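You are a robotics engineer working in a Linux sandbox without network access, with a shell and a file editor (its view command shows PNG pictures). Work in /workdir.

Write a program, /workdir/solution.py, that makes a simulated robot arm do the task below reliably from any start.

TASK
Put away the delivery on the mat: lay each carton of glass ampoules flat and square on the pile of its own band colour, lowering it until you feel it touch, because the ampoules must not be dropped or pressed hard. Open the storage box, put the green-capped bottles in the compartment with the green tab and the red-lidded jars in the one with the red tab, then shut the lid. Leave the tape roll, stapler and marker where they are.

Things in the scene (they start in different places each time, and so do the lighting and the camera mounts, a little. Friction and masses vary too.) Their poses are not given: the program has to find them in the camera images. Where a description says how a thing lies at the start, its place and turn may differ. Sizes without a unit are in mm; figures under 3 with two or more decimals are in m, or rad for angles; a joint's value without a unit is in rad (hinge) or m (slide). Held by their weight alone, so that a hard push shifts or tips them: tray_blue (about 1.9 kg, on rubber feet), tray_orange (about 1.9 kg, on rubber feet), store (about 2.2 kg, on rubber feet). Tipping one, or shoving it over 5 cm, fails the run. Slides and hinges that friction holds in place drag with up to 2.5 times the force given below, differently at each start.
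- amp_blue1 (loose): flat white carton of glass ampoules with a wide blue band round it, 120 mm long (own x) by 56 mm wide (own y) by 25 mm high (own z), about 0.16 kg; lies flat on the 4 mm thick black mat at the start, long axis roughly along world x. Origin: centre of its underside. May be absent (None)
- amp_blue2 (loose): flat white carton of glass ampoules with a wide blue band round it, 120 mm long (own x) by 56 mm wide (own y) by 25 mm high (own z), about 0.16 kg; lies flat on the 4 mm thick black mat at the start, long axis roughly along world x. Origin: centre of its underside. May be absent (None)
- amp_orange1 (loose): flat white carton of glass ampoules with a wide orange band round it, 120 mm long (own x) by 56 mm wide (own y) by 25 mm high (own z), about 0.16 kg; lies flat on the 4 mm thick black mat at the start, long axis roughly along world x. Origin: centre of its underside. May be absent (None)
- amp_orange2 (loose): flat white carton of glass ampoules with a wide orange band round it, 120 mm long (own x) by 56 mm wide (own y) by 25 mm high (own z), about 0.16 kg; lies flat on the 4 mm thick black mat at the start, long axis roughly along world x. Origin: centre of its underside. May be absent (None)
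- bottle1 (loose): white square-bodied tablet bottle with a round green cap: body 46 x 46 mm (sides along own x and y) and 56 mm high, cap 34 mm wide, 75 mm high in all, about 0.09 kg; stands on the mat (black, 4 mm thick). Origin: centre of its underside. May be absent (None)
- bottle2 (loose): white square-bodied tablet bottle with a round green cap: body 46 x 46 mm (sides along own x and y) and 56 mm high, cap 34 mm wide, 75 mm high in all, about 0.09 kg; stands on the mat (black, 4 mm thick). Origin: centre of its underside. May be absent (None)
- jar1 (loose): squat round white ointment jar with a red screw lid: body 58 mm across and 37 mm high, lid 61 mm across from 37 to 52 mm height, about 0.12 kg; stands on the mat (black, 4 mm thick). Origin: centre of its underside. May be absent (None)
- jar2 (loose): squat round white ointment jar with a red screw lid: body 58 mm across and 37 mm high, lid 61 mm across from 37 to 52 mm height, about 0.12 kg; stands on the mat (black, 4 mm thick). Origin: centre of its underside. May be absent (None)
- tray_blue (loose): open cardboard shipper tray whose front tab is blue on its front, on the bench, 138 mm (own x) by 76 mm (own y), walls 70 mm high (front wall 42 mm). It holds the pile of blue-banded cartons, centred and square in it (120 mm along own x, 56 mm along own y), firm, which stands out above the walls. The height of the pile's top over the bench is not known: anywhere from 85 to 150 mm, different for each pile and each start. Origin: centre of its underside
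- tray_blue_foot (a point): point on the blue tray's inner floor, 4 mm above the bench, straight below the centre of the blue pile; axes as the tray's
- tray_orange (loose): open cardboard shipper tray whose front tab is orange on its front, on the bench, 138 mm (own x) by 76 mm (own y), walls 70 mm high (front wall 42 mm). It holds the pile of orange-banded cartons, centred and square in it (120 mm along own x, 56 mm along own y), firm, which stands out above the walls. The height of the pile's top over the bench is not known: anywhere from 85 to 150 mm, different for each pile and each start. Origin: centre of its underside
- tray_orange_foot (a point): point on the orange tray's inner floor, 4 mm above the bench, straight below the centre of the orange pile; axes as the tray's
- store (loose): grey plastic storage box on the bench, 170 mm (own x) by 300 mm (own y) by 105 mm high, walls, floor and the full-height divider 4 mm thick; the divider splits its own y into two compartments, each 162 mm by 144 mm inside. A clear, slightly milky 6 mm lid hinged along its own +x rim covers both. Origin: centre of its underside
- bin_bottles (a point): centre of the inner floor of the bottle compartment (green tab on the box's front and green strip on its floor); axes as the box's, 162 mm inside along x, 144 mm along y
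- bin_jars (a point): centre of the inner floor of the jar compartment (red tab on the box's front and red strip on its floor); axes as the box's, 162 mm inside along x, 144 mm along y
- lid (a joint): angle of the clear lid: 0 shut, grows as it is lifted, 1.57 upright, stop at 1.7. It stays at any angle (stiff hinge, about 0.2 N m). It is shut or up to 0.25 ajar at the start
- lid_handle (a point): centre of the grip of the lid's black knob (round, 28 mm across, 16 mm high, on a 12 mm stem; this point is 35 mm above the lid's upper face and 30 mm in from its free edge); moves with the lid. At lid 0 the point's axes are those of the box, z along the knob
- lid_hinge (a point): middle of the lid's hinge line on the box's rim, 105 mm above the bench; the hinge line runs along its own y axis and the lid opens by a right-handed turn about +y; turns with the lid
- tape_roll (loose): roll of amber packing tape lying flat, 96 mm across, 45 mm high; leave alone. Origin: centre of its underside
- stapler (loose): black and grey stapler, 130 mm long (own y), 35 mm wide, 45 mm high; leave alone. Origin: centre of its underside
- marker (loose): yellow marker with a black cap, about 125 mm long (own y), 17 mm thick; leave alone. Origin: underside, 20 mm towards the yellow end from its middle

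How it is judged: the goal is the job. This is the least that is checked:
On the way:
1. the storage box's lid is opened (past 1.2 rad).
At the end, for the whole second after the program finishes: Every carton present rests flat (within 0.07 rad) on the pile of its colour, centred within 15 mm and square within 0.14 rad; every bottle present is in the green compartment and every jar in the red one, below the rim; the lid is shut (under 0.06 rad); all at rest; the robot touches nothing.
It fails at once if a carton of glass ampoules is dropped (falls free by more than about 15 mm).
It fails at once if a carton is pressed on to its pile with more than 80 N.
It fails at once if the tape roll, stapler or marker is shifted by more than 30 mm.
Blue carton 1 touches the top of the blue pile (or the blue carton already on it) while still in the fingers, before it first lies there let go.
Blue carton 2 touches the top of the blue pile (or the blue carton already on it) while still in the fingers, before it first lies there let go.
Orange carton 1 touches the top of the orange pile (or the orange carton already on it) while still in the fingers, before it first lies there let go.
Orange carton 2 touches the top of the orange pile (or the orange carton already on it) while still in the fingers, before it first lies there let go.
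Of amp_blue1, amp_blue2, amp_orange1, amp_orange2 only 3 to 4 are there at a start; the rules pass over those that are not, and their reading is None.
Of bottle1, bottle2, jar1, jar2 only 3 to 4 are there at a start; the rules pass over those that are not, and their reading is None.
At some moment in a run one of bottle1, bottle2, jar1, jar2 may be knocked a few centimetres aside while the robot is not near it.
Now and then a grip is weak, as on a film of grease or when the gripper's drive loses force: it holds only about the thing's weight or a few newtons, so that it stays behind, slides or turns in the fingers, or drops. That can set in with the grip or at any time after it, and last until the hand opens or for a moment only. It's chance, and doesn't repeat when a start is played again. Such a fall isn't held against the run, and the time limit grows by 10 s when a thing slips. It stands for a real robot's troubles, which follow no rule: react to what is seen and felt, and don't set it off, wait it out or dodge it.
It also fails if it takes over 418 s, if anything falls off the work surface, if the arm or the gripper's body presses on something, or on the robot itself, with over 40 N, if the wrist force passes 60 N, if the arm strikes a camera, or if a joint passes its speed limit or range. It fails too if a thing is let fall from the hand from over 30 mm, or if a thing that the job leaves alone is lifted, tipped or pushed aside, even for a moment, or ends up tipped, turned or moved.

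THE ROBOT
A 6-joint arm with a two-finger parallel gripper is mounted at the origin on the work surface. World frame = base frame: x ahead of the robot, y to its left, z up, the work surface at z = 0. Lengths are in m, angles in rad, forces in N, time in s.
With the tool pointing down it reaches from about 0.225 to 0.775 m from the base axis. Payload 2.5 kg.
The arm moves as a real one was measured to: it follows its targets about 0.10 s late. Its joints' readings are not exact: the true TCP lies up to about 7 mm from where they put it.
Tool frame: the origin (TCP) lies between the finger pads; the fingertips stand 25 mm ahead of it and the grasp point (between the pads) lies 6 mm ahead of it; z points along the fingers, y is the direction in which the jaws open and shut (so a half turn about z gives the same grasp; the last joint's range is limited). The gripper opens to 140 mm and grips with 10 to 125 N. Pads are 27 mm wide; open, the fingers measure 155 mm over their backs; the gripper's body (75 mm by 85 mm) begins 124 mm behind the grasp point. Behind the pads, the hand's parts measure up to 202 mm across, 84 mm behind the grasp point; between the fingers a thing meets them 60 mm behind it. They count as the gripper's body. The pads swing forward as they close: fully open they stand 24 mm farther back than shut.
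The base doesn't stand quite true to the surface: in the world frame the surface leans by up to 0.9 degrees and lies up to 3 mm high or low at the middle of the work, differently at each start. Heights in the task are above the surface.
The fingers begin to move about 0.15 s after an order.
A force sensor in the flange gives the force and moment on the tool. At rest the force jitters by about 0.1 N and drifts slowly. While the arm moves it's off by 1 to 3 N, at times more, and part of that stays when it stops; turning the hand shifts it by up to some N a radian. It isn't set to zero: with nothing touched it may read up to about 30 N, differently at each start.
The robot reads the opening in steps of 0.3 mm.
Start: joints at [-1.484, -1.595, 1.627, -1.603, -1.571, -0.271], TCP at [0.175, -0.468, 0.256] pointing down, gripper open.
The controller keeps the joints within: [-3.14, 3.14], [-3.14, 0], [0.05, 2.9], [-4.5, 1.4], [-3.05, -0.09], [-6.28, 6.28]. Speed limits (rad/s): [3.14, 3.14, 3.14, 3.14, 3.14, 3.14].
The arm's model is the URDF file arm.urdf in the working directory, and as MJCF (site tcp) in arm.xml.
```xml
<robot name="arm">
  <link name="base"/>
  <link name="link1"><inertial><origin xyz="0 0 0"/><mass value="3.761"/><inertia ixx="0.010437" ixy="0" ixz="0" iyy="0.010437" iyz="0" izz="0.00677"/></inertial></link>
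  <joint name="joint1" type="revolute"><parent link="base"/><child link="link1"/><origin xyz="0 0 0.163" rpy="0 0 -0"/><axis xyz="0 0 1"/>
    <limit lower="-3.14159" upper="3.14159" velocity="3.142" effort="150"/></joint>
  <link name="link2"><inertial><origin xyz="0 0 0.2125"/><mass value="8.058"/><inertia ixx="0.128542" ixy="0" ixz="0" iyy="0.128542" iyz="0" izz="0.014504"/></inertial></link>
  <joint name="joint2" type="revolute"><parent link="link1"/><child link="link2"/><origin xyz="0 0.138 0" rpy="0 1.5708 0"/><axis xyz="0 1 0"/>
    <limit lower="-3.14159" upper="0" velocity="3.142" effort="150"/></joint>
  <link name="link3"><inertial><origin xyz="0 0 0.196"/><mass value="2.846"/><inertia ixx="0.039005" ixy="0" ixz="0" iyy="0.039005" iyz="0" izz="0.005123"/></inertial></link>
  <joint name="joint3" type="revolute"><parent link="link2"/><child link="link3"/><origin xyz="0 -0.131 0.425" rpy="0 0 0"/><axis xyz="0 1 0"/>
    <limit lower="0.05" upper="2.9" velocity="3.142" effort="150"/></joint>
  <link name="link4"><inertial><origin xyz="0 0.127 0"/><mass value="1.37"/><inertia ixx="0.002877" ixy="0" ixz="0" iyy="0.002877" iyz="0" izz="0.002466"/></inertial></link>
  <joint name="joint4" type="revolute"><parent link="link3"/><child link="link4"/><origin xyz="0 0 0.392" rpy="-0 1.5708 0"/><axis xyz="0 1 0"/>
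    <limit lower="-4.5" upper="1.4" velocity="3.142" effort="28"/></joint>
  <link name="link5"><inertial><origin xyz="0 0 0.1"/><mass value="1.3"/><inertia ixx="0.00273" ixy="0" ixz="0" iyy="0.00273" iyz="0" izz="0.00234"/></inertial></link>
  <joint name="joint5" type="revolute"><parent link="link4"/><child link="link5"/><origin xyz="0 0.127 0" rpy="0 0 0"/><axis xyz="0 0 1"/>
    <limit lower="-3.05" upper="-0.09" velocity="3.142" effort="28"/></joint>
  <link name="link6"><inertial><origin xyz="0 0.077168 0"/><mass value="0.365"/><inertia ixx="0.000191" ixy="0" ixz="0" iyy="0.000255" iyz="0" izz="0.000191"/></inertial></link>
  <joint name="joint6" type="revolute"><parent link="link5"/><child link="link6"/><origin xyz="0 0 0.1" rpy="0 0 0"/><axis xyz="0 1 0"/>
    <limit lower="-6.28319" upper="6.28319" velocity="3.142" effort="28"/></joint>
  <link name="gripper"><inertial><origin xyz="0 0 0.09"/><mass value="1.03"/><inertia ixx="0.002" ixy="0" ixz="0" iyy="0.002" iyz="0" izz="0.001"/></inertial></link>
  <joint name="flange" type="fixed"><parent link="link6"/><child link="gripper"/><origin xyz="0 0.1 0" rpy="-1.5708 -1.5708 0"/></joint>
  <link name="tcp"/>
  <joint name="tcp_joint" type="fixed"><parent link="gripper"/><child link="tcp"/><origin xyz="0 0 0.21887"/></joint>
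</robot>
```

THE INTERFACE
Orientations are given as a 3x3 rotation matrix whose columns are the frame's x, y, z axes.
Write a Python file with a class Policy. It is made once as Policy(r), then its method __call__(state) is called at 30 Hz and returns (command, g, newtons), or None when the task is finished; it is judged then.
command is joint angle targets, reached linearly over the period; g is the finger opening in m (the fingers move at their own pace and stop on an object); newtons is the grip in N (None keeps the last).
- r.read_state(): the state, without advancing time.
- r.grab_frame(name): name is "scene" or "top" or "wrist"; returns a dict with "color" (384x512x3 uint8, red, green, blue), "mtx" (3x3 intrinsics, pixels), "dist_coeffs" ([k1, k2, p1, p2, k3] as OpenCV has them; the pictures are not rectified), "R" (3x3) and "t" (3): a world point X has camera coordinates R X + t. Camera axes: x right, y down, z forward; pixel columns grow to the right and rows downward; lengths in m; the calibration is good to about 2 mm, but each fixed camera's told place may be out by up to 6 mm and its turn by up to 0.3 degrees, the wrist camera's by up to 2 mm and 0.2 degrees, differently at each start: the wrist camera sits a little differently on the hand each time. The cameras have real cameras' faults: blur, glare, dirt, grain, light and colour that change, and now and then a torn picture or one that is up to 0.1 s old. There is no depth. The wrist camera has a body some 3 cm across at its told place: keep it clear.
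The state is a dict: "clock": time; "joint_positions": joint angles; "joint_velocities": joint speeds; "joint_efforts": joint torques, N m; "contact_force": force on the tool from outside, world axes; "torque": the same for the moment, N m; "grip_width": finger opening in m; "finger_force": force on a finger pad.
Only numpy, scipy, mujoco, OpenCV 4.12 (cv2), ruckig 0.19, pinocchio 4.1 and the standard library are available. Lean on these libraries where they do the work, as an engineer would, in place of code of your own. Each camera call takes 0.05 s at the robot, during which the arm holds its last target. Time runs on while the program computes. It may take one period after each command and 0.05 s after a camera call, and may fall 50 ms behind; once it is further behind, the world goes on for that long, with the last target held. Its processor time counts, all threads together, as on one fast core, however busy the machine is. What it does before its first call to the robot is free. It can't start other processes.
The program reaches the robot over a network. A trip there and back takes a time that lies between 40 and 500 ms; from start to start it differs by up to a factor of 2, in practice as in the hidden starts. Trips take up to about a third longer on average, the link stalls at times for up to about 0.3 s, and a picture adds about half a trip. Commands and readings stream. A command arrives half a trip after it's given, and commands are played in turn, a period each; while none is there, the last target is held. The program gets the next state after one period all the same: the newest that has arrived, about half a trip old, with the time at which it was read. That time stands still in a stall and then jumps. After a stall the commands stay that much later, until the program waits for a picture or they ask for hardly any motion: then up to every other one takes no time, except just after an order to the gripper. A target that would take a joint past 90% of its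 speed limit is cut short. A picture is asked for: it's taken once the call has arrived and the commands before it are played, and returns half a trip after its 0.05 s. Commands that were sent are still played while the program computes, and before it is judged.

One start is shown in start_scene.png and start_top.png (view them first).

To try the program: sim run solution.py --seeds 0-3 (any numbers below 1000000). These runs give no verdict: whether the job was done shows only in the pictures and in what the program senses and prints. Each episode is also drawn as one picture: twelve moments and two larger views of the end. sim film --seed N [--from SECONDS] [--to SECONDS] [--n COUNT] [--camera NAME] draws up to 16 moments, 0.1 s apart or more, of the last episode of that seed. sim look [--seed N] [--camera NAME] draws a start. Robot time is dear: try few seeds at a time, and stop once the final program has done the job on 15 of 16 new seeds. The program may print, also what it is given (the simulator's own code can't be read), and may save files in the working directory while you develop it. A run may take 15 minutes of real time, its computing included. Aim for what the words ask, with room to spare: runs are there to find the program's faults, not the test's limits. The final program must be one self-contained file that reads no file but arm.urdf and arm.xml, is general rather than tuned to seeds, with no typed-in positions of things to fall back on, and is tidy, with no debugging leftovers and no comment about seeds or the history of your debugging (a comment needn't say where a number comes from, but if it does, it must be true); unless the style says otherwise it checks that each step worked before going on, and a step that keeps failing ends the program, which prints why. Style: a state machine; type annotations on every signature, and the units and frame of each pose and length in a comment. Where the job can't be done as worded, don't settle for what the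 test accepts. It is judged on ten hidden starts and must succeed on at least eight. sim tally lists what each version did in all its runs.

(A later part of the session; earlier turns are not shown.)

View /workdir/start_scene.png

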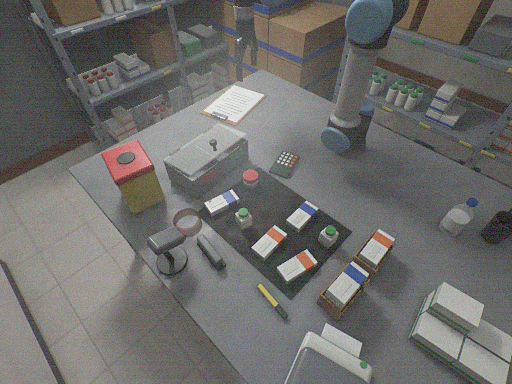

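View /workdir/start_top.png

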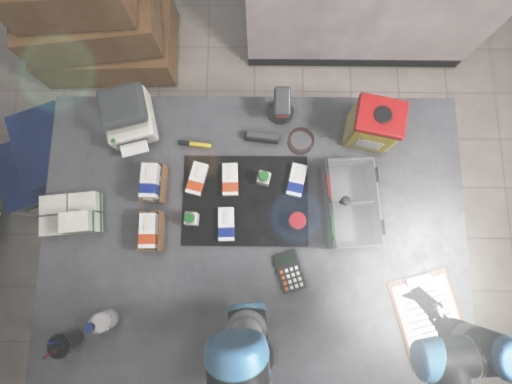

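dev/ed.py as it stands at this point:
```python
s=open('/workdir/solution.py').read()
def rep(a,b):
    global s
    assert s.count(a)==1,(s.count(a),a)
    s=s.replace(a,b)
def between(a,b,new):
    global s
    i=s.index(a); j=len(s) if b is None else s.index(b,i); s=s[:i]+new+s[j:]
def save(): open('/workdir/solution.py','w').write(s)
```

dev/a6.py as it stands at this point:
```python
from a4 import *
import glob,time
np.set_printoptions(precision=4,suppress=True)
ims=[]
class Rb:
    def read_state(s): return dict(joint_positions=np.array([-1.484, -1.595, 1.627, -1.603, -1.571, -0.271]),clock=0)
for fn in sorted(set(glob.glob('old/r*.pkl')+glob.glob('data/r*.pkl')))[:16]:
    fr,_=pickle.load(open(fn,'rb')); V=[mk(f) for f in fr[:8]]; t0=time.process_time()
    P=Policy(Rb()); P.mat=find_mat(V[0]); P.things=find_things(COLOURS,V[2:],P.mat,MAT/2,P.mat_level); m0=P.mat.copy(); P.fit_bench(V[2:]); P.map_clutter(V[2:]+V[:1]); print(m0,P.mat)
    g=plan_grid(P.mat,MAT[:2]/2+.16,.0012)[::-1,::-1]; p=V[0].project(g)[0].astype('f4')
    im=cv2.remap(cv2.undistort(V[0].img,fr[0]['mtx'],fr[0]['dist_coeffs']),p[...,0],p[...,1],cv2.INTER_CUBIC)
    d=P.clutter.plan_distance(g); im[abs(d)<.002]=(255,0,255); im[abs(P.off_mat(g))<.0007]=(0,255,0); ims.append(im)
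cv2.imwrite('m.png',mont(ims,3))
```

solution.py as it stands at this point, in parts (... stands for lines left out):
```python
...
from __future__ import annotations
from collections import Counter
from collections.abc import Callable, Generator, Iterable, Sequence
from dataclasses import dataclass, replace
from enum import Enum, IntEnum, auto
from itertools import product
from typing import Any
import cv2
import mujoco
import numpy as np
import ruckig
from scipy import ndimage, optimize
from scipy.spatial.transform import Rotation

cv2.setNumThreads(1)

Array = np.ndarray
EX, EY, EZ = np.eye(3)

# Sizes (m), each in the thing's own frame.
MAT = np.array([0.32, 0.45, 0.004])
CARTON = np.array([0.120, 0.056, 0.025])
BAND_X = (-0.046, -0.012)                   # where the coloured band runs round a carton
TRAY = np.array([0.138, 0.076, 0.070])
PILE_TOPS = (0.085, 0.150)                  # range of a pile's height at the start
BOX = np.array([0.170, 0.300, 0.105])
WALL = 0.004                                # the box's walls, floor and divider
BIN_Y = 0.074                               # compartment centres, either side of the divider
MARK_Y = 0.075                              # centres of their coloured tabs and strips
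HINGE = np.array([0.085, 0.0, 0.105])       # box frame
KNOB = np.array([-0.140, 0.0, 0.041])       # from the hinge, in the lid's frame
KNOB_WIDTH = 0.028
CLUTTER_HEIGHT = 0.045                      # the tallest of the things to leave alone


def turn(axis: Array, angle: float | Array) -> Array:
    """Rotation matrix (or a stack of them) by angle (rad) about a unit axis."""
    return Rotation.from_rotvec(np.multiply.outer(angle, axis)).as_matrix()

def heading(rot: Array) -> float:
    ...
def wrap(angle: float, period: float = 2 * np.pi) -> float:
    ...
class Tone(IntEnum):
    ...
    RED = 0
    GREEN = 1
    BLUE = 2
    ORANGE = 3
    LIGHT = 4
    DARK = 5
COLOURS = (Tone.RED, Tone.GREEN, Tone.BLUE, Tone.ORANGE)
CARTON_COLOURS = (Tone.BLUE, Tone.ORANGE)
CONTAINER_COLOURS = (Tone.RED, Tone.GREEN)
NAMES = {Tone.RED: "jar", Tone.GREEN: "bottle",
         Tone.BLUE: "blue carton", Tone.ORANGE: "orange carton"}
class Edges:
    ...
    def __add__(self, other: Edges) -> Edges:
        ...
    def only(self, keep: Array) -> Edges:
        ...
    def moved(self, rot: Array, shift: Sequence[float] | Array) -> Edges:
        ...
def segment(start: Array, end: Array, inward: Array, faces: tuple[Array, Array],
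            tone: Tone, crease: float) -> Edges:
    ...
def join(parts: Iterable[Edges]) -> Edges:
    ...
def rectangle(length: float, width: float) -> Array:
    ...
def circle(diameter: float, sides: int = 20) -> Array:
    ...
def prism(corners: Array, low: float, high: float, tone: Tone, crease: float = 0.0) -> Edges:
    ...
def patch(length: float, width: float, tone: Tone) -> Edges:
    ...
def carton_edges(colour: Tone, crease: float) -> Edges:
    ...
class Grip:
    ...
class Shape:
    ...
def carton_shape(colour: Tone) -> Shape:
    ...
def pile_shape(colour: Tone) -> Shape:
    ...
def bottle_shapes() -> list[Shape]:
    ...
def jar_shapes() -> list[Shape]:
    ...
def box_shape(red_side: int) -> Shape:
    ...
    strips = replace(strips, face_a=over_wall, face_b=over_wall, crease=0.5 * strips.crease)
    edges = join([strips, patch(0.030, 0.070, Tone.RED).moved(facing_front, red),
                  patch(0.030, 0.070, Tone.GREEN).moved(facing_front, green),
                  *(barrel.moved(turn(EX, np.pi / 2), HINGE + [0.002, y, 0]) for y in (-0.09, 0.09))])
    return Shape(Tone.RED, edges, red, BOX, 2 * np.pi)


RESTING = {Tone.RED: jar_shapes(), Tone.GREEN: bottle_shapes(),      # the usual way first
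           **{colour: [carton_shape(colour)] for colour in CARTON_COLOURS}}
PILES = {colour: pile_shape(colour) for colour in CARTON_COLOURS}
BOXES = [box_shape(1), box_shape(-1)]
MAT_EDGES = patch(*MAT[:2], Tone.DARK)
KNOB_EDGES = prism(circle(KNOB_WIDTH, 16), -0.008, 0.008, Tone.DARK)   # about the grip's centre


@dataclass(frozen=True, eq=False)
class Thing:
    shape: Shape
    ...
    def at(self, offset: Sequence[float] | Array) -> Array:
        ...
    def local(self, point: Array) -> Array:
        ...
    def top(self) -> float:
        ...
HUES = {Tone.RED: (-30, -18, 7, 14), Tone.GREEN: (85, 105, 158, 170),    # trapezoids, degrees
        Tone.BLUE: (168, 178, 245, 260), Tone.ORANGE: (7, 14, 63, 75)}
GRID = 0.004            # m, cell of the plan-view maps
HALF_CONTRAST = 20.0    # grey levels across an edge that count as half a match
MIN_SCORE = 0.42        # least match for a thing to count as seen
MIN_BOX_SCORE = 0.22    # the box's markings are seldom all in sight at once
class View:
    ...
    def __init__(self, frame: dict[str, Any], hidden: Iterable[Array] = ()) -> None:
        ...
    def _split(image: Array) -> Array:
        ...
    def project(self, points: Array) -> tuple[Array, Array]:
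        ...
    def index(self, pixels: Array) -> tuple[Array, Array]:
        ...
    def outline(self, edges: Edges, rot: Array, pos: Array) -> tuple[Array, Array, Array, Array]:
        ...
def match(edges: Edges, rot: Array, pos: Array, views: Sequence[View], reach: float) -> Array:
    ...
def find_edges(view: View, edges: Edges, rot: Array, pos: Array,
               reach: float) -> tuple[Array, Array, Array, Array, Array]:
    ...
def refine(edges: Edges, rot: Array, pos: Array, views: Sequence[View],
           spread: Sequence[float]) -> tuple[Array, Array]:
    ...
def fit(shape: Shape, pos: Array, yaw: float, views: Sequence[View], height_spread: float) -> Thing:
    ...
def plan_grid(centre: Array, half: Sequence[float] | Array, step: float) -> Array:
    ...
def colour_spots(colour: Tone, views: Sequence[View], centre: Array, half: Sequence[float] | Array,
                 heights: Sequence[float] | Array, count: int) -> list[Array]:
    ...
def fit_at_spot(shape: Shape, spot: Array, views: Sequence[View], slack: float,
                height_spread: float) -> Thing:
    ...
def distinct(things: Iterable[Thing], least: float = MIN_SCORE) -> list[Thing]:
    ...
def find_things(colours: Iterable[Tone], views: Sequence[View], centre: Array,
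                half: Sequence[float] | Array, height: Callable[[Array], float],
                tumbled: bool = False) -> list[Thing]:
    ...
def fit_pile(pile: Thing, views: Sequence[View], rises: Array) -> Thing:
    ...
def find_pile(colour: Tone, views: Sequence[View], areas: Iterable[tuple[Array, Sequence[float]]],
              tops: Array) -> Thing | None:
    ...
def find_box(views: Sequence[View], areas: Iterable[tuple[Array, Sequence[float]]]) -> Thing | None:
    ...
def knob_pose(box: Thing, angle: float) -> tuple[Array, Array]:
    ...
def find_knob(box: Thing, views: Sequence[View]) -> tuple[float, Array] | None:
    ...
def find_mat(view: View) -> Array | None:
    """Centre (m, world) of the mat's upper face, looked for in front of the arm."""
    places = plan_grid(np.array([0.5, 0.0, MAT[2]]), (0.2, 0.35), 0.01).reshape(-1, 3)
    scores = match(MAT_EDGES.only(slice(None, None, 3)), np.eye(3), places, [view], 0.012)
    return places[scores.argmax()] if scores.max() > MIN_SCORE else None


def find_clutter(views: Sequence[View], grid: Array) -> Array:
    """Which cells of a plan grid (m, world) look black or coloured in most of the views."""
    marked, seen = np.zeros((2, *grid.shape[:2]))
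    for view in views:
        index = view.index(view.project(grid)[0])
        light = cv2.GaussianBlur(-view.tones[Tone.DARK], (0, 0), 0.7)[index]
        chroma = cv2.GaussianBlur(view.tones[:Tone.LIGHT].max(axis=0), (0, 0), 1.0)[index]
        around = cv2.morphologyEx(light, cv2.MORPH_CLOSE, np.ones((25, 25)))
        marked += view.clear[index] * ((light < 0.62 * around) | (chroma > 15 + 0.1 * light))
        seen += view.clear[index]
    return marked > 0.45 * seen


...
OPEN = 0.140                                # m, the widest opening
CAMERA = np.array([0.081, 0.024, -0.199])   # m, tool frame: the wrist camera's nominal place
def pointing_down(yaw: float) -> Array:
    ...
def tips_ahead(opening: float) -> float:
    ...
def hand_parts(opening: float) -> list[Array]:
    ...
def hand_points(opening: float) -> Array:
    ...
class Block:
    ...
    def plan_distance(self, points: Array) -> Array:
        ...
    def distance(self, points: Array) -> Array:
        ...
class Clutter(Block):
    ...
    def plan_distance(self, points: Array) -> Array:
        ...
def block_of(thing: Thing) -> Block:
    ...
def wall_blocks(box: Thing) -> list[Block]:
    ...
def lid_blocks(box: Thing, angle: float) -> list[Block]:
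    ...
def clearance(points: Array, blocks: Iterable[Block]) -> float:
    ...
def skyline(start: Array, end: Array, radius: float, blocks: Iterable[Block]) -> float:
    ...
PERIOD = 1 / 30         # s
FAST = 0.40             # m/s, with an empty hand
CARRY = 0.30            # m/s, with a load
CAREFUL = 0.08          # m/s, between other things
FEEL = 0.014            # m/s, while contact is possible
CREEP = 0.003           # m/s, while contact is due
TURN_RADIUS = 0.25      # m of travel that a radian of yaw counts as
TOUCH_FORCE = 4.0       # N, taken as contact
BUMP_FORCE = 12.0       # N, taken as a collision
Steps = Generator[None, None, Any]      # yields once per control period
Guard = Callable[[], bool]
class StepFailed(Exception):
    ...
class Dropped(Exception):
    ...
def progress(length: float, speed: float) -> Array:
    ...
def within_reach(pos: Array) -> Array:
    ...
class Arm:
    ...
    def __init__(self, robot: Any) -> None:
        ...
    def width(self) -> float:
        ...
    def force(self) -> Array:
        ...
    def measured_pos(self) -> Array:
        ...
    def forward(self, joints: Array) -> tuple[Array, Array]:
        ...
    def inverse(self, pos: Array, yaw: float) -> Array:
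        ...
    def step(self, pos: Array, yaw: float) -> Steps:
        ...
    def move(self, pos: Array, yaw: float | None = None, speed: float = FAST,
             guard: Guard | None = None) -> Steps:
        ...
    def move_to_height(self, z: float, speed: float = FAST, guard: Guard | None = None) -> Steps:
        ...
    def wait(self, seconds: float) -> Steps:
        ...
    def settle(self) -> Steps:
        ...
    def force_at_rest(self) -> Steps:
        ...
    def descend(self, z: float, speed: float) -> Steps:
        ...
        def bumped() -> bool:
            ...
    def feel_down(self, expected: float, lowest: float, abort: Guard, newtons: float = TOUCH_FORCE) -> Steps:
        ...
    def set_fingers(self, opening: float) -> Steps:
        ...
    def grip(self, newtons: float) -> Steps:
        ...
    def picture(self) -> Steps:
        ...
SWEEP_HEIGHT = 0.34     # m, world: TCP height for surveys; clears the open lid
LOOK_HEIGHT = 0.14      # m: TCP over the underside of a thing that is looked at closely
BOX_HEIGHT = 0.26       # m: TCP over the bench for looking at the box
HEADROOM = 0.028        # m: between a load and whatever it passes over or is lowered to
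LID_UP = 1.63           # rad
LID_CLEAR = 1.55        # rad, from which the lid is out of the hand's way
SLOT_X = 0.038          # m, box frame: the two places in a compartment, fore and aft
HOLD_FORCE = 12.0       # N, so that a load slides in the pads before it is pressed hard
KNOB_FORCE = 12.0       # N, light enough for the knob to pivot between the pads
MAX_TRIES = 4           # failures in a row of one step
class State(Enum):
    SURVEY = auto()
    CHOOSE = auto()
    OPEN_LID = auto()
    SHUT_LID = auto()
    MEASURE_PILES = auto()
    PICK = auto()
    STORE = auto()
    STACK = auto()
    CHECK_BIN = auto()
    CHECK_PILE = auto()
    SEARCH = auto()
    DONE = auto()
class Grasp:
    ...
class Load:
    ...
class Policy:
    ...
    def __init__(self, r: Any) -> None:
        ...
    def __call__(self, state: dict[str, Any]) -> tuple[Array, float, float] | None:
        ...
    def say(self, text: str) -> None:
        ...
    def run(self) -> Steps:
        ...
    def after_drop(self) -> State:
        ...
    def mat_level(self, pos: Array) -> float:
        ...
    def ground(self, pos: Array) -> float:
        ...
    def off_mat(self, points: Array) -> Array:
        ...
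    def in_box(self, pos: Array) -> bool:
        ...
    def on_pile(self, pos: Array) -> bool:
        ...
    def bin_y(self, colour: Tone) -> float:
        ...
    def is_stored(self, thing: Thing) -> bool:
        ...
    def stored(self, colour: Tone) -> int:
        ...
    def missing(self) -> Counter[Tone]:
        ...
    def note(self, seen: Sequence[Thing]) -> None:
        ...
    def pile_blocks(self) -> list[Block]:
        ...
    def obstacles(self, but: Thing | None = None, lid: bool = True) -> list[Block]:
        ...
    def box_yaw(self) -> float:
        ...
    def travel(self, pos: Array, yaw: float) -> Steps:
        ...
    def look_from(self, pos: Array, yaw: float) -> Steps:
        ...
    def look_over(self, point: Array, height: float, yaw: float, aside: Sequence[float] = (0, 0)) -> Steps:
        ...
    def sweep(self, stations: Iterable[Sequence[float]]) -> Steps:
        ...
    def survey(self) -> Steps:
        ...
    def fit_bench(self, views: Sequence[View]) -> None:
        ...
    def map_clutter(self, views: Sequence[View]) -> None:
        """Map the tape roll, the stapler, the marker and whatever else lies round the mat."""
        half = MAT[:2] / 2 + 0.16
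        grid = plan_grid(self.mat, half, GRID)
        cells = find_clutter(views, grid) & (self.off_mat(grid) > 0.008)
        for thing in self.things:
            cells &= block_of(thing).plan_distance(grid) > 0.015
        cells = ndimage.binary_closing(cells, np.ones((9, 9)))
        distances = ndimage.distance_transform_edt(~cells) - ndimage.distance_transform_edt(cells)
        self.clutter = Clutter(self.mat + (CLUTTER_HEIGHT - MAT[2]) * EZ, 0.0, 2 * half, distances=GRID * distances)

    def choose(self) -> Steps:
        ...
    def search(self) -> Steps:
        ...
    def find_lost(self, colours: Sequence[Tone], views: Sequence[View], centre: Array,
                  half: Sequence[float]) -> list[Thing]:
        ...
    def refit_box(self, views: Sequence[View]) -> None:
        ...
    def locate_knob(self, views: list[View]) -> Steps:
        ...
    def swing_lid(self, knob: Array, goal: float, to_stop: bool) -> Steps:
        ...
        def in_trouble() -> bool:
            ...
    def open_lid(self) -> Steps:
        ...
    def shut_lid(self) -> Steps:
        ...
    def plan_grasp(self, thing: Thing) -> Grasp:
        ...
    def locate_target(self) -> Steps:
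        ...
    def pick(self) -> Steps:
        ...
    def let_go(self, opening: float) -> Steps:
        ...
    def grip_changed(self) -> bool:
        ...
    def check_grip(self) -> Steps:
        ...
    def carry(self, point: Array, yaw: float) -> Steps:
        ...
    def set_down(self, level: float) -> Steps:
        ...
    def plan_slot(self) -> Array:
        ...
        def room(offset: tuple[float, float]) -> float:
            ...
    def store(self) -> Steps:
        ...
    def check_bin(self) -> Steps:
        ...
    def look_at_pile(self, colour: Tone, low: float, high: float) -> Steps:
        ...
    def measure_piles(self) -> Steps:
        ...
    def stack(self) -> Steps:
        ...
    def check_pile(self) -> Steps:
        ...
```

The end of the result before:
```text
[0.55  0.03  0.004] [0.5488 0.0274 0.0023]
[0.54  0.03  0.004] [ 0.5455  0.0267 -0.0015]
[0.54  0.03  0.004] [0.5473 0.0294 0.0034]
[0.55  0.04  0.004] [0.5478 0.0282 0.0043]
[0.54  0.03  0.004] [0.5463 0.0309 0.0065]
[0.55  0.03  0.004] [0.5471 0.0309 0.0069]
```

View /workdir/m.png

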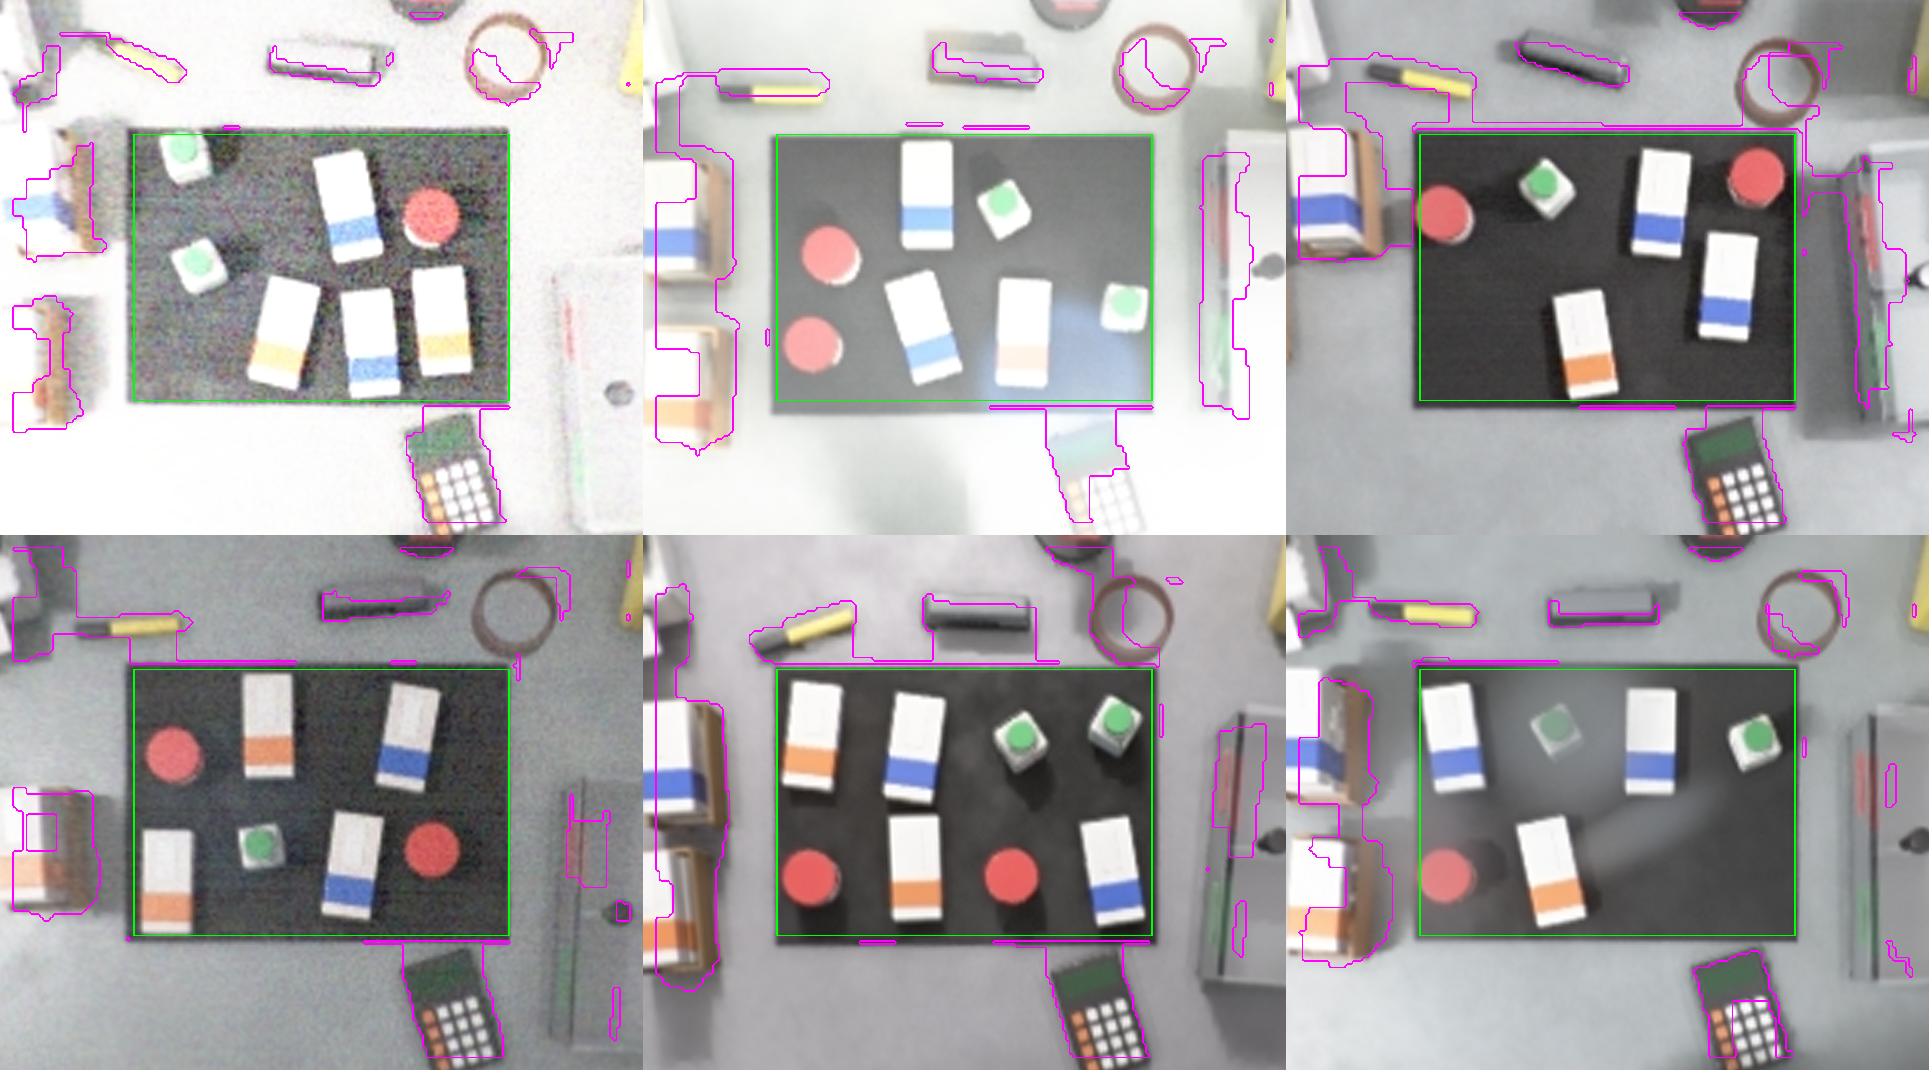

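```bash
cd /workdir; cat > dev/e5.py <<'E'
from ed import *
rep("MAT = np.array([0.32, 0.45, 0.004])","MAT = np.array([0.33, 0.46, 0.004])")
rep("CLUTTER_HEIGHT = ","TAPE_WIDTH = 0.096\nCLUTTER_HEIGHT = ")
rep("RESTING = {",'''def tape_edges() -> Edges:
    """The tape roll: a dark ring, with the bench showing past the near side of its rim."""
    ring = prism(circle(TAPE_WIDTH), 0.0, CLUTTER_HEIGHT, Tone.DARK)
    hole = prism(circle(TAPE_WIDTH - 0.006), 0.0, CLUTTER_HEIGHT, Tone.LIGHT, 1.0)
    hole = hole.only(hole.crease > 0)
    return ring + replace(hole, face_b=hole.face_a)


TAPE_EDGES = tape_edges()
RESTING = {''')
rep("def find_clutter(",'''def find_tape(views: Sequence[View], places: Array) -> Array:
    """The likeliest place (m, world) of the tape roll, near one of places (n, 3; m, world)."""
    best = places[match(TAPE_EDGES.only(slice(None, None, 2)), np.eye(3), places, views, 0.006).argmax()]
    return refine(TAPE_EDGES, np.eye(3), best, views, (0.01, 0.01, 0.001, 1e-4, 1e-4, 1e-4))[1]


def find_clutter(''')
rep("""        cells = find_clutter(views, grid) & (self.off_mat(grid) > 0.008)
""","""        cells = find_clutter(views, grid) & (self.off_mat(grid) > 0.012)
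""")
rep("""np.ones((9, 9)))
""","""np.ones((9, 9)))
        bench = grid[::2, ::2][self.off_mat(grid[::2, ::2]) > 0.03] - MAT[2] * EZ
        cells |= np.linalg.norm((grid - find_tape(views, bench))[..., :2], axis=-1) < TAPE_WIDTH / 2
""")
save()
E
cd dev; python e5.py; cd ..; sed -i 's/print(m0,P.mat)/print(m0,P.mat,time.process_time()-t0)/' dev/a6.py; python dev/a6.py
```

View /workdir/m.png

```text
[0.55  0.03  0.004] [0.5498 0.027  0.0023] 3.892848
[0.54  0.03  0.004] [ 0.5441  0.0263 -0.0015] 3.995447659
[0.54  0.03  0.004] [0.5458 0.029  0.0034] 3.796319989999999
[0.55  0.04  0.004] [0.5495 0.0272 0.0043] 3.8052348589999987
[0.54  0.03  0.004] [0.5463 0.0294 0.0065] 3.949779200000002
[0.55  0.04  0.004] [0.5482 0.0298 0.0068] 3.9019458399999998
```

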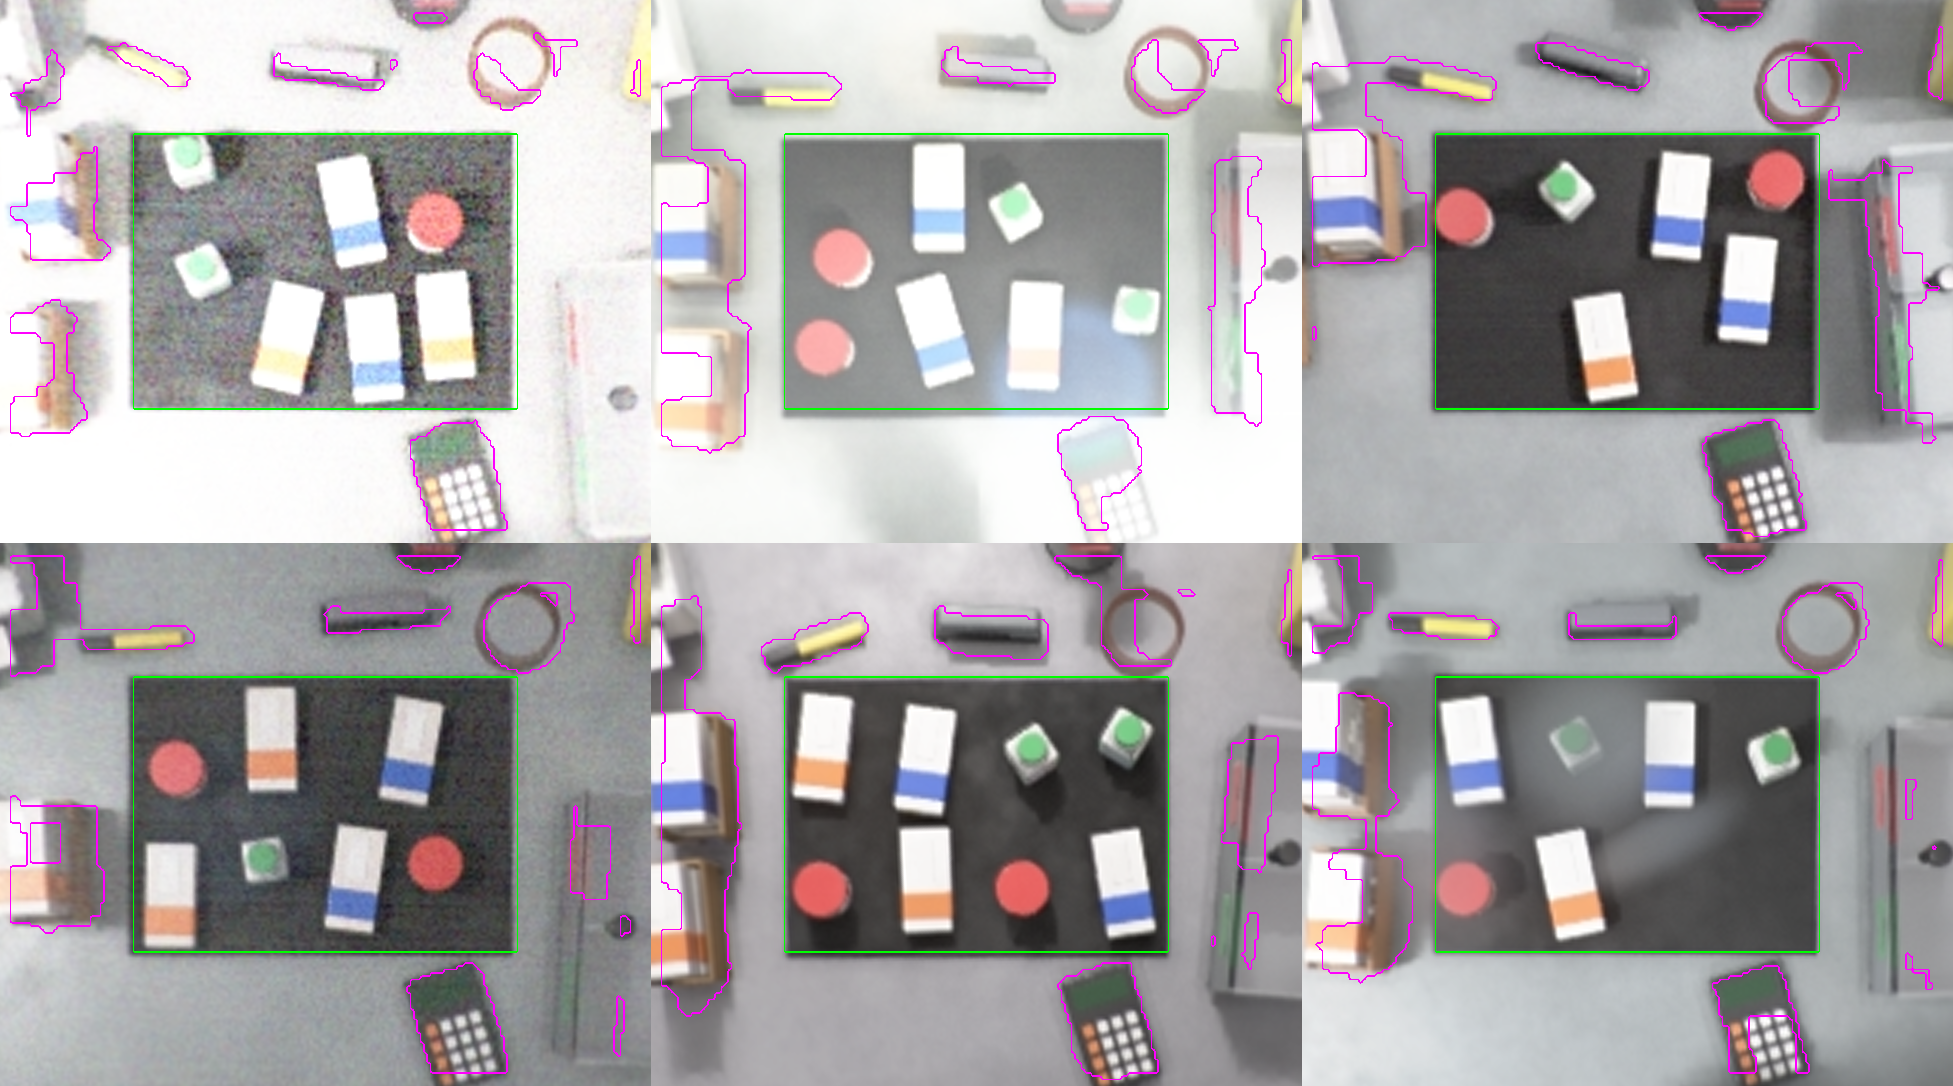

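```bash
cd /workdir; cat > dev/e6.py <<'E'
from ed import *
between("def tape_edges","RESTING = {","")
rep("MAT_EDGES = ","TAPE_EDGES = prism(circle(TAPE_WIDTH), 0.0, CLUTTER_HEIGHT, Tone.DARK)\nMAT_EDGES = ")
between("def find_tape","def find_clutter",'''def find_rings(overhead: View, views: Sequence[View], places: Array) -> list[Array]:
    """Those of places (n, 3; m, world), refitted, at which the tape roll may lie."""
    scores, rings = match(TAPE_EDGES, np.eye(3), places, [overhead], 0.005), []
    for _ in range(4):
        best = places[scores.argmax()]
        scores[np.linalg.norm(places - best, axis=1) < TAPE_WIDTH / 2] = 0
        near = plan_grid(best, (0.012, 0.012), 0.004).reshape(-1, 3)
        matches = match(TAPE_EDGES, np.eye(3), near, views, 0.005)
        if matches.max() > MIN_SCORE:
            rings.append(near[matches.argmax()])
    return rings


''')
rep("""        cells |= np.linalg.norm((grid - find_tape(views, bench))[..., :2], axis=-1) < TAPE_WIDTH / 2
""","""        for ring in find_rings(self.fixed_views[0], views, bench):     # too thin to show as clutter
            cells |= np.linalg.norm((grid - ring)[..., :2], axis=-1) < TAPE_WIDTH / 2
""")
save()
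E
cd dev; python e6.py; cd ..; sed -i 's/P.map_clutter/P.fixed_views=V[:2]; P.map_clutter/' dev/a6.py; python dev/a6.py
```

View /workdir/m.png

```text
[0.55  0.03  0.004] [0.5498 0.027  0.0023] 1.5274726989999998
[0.54  0.03  0.004] [ 0.5441  0.0263 -0.0015] 1.3725269100000004
[0.54  0.03  0.004] [0.5458 0.029  0.0034] 1.3126591899999998
[0.55  0.04  0.004] [0.5495 0.0272 0.0043] 1.5296822890000001
[0.54  0.03  0.004] [0.5463 0.0294 0.0065] 1.6373844799999997
[0.55  0.04  0.004] [0.5482 0.0298 0.0068] 1.49544253
```

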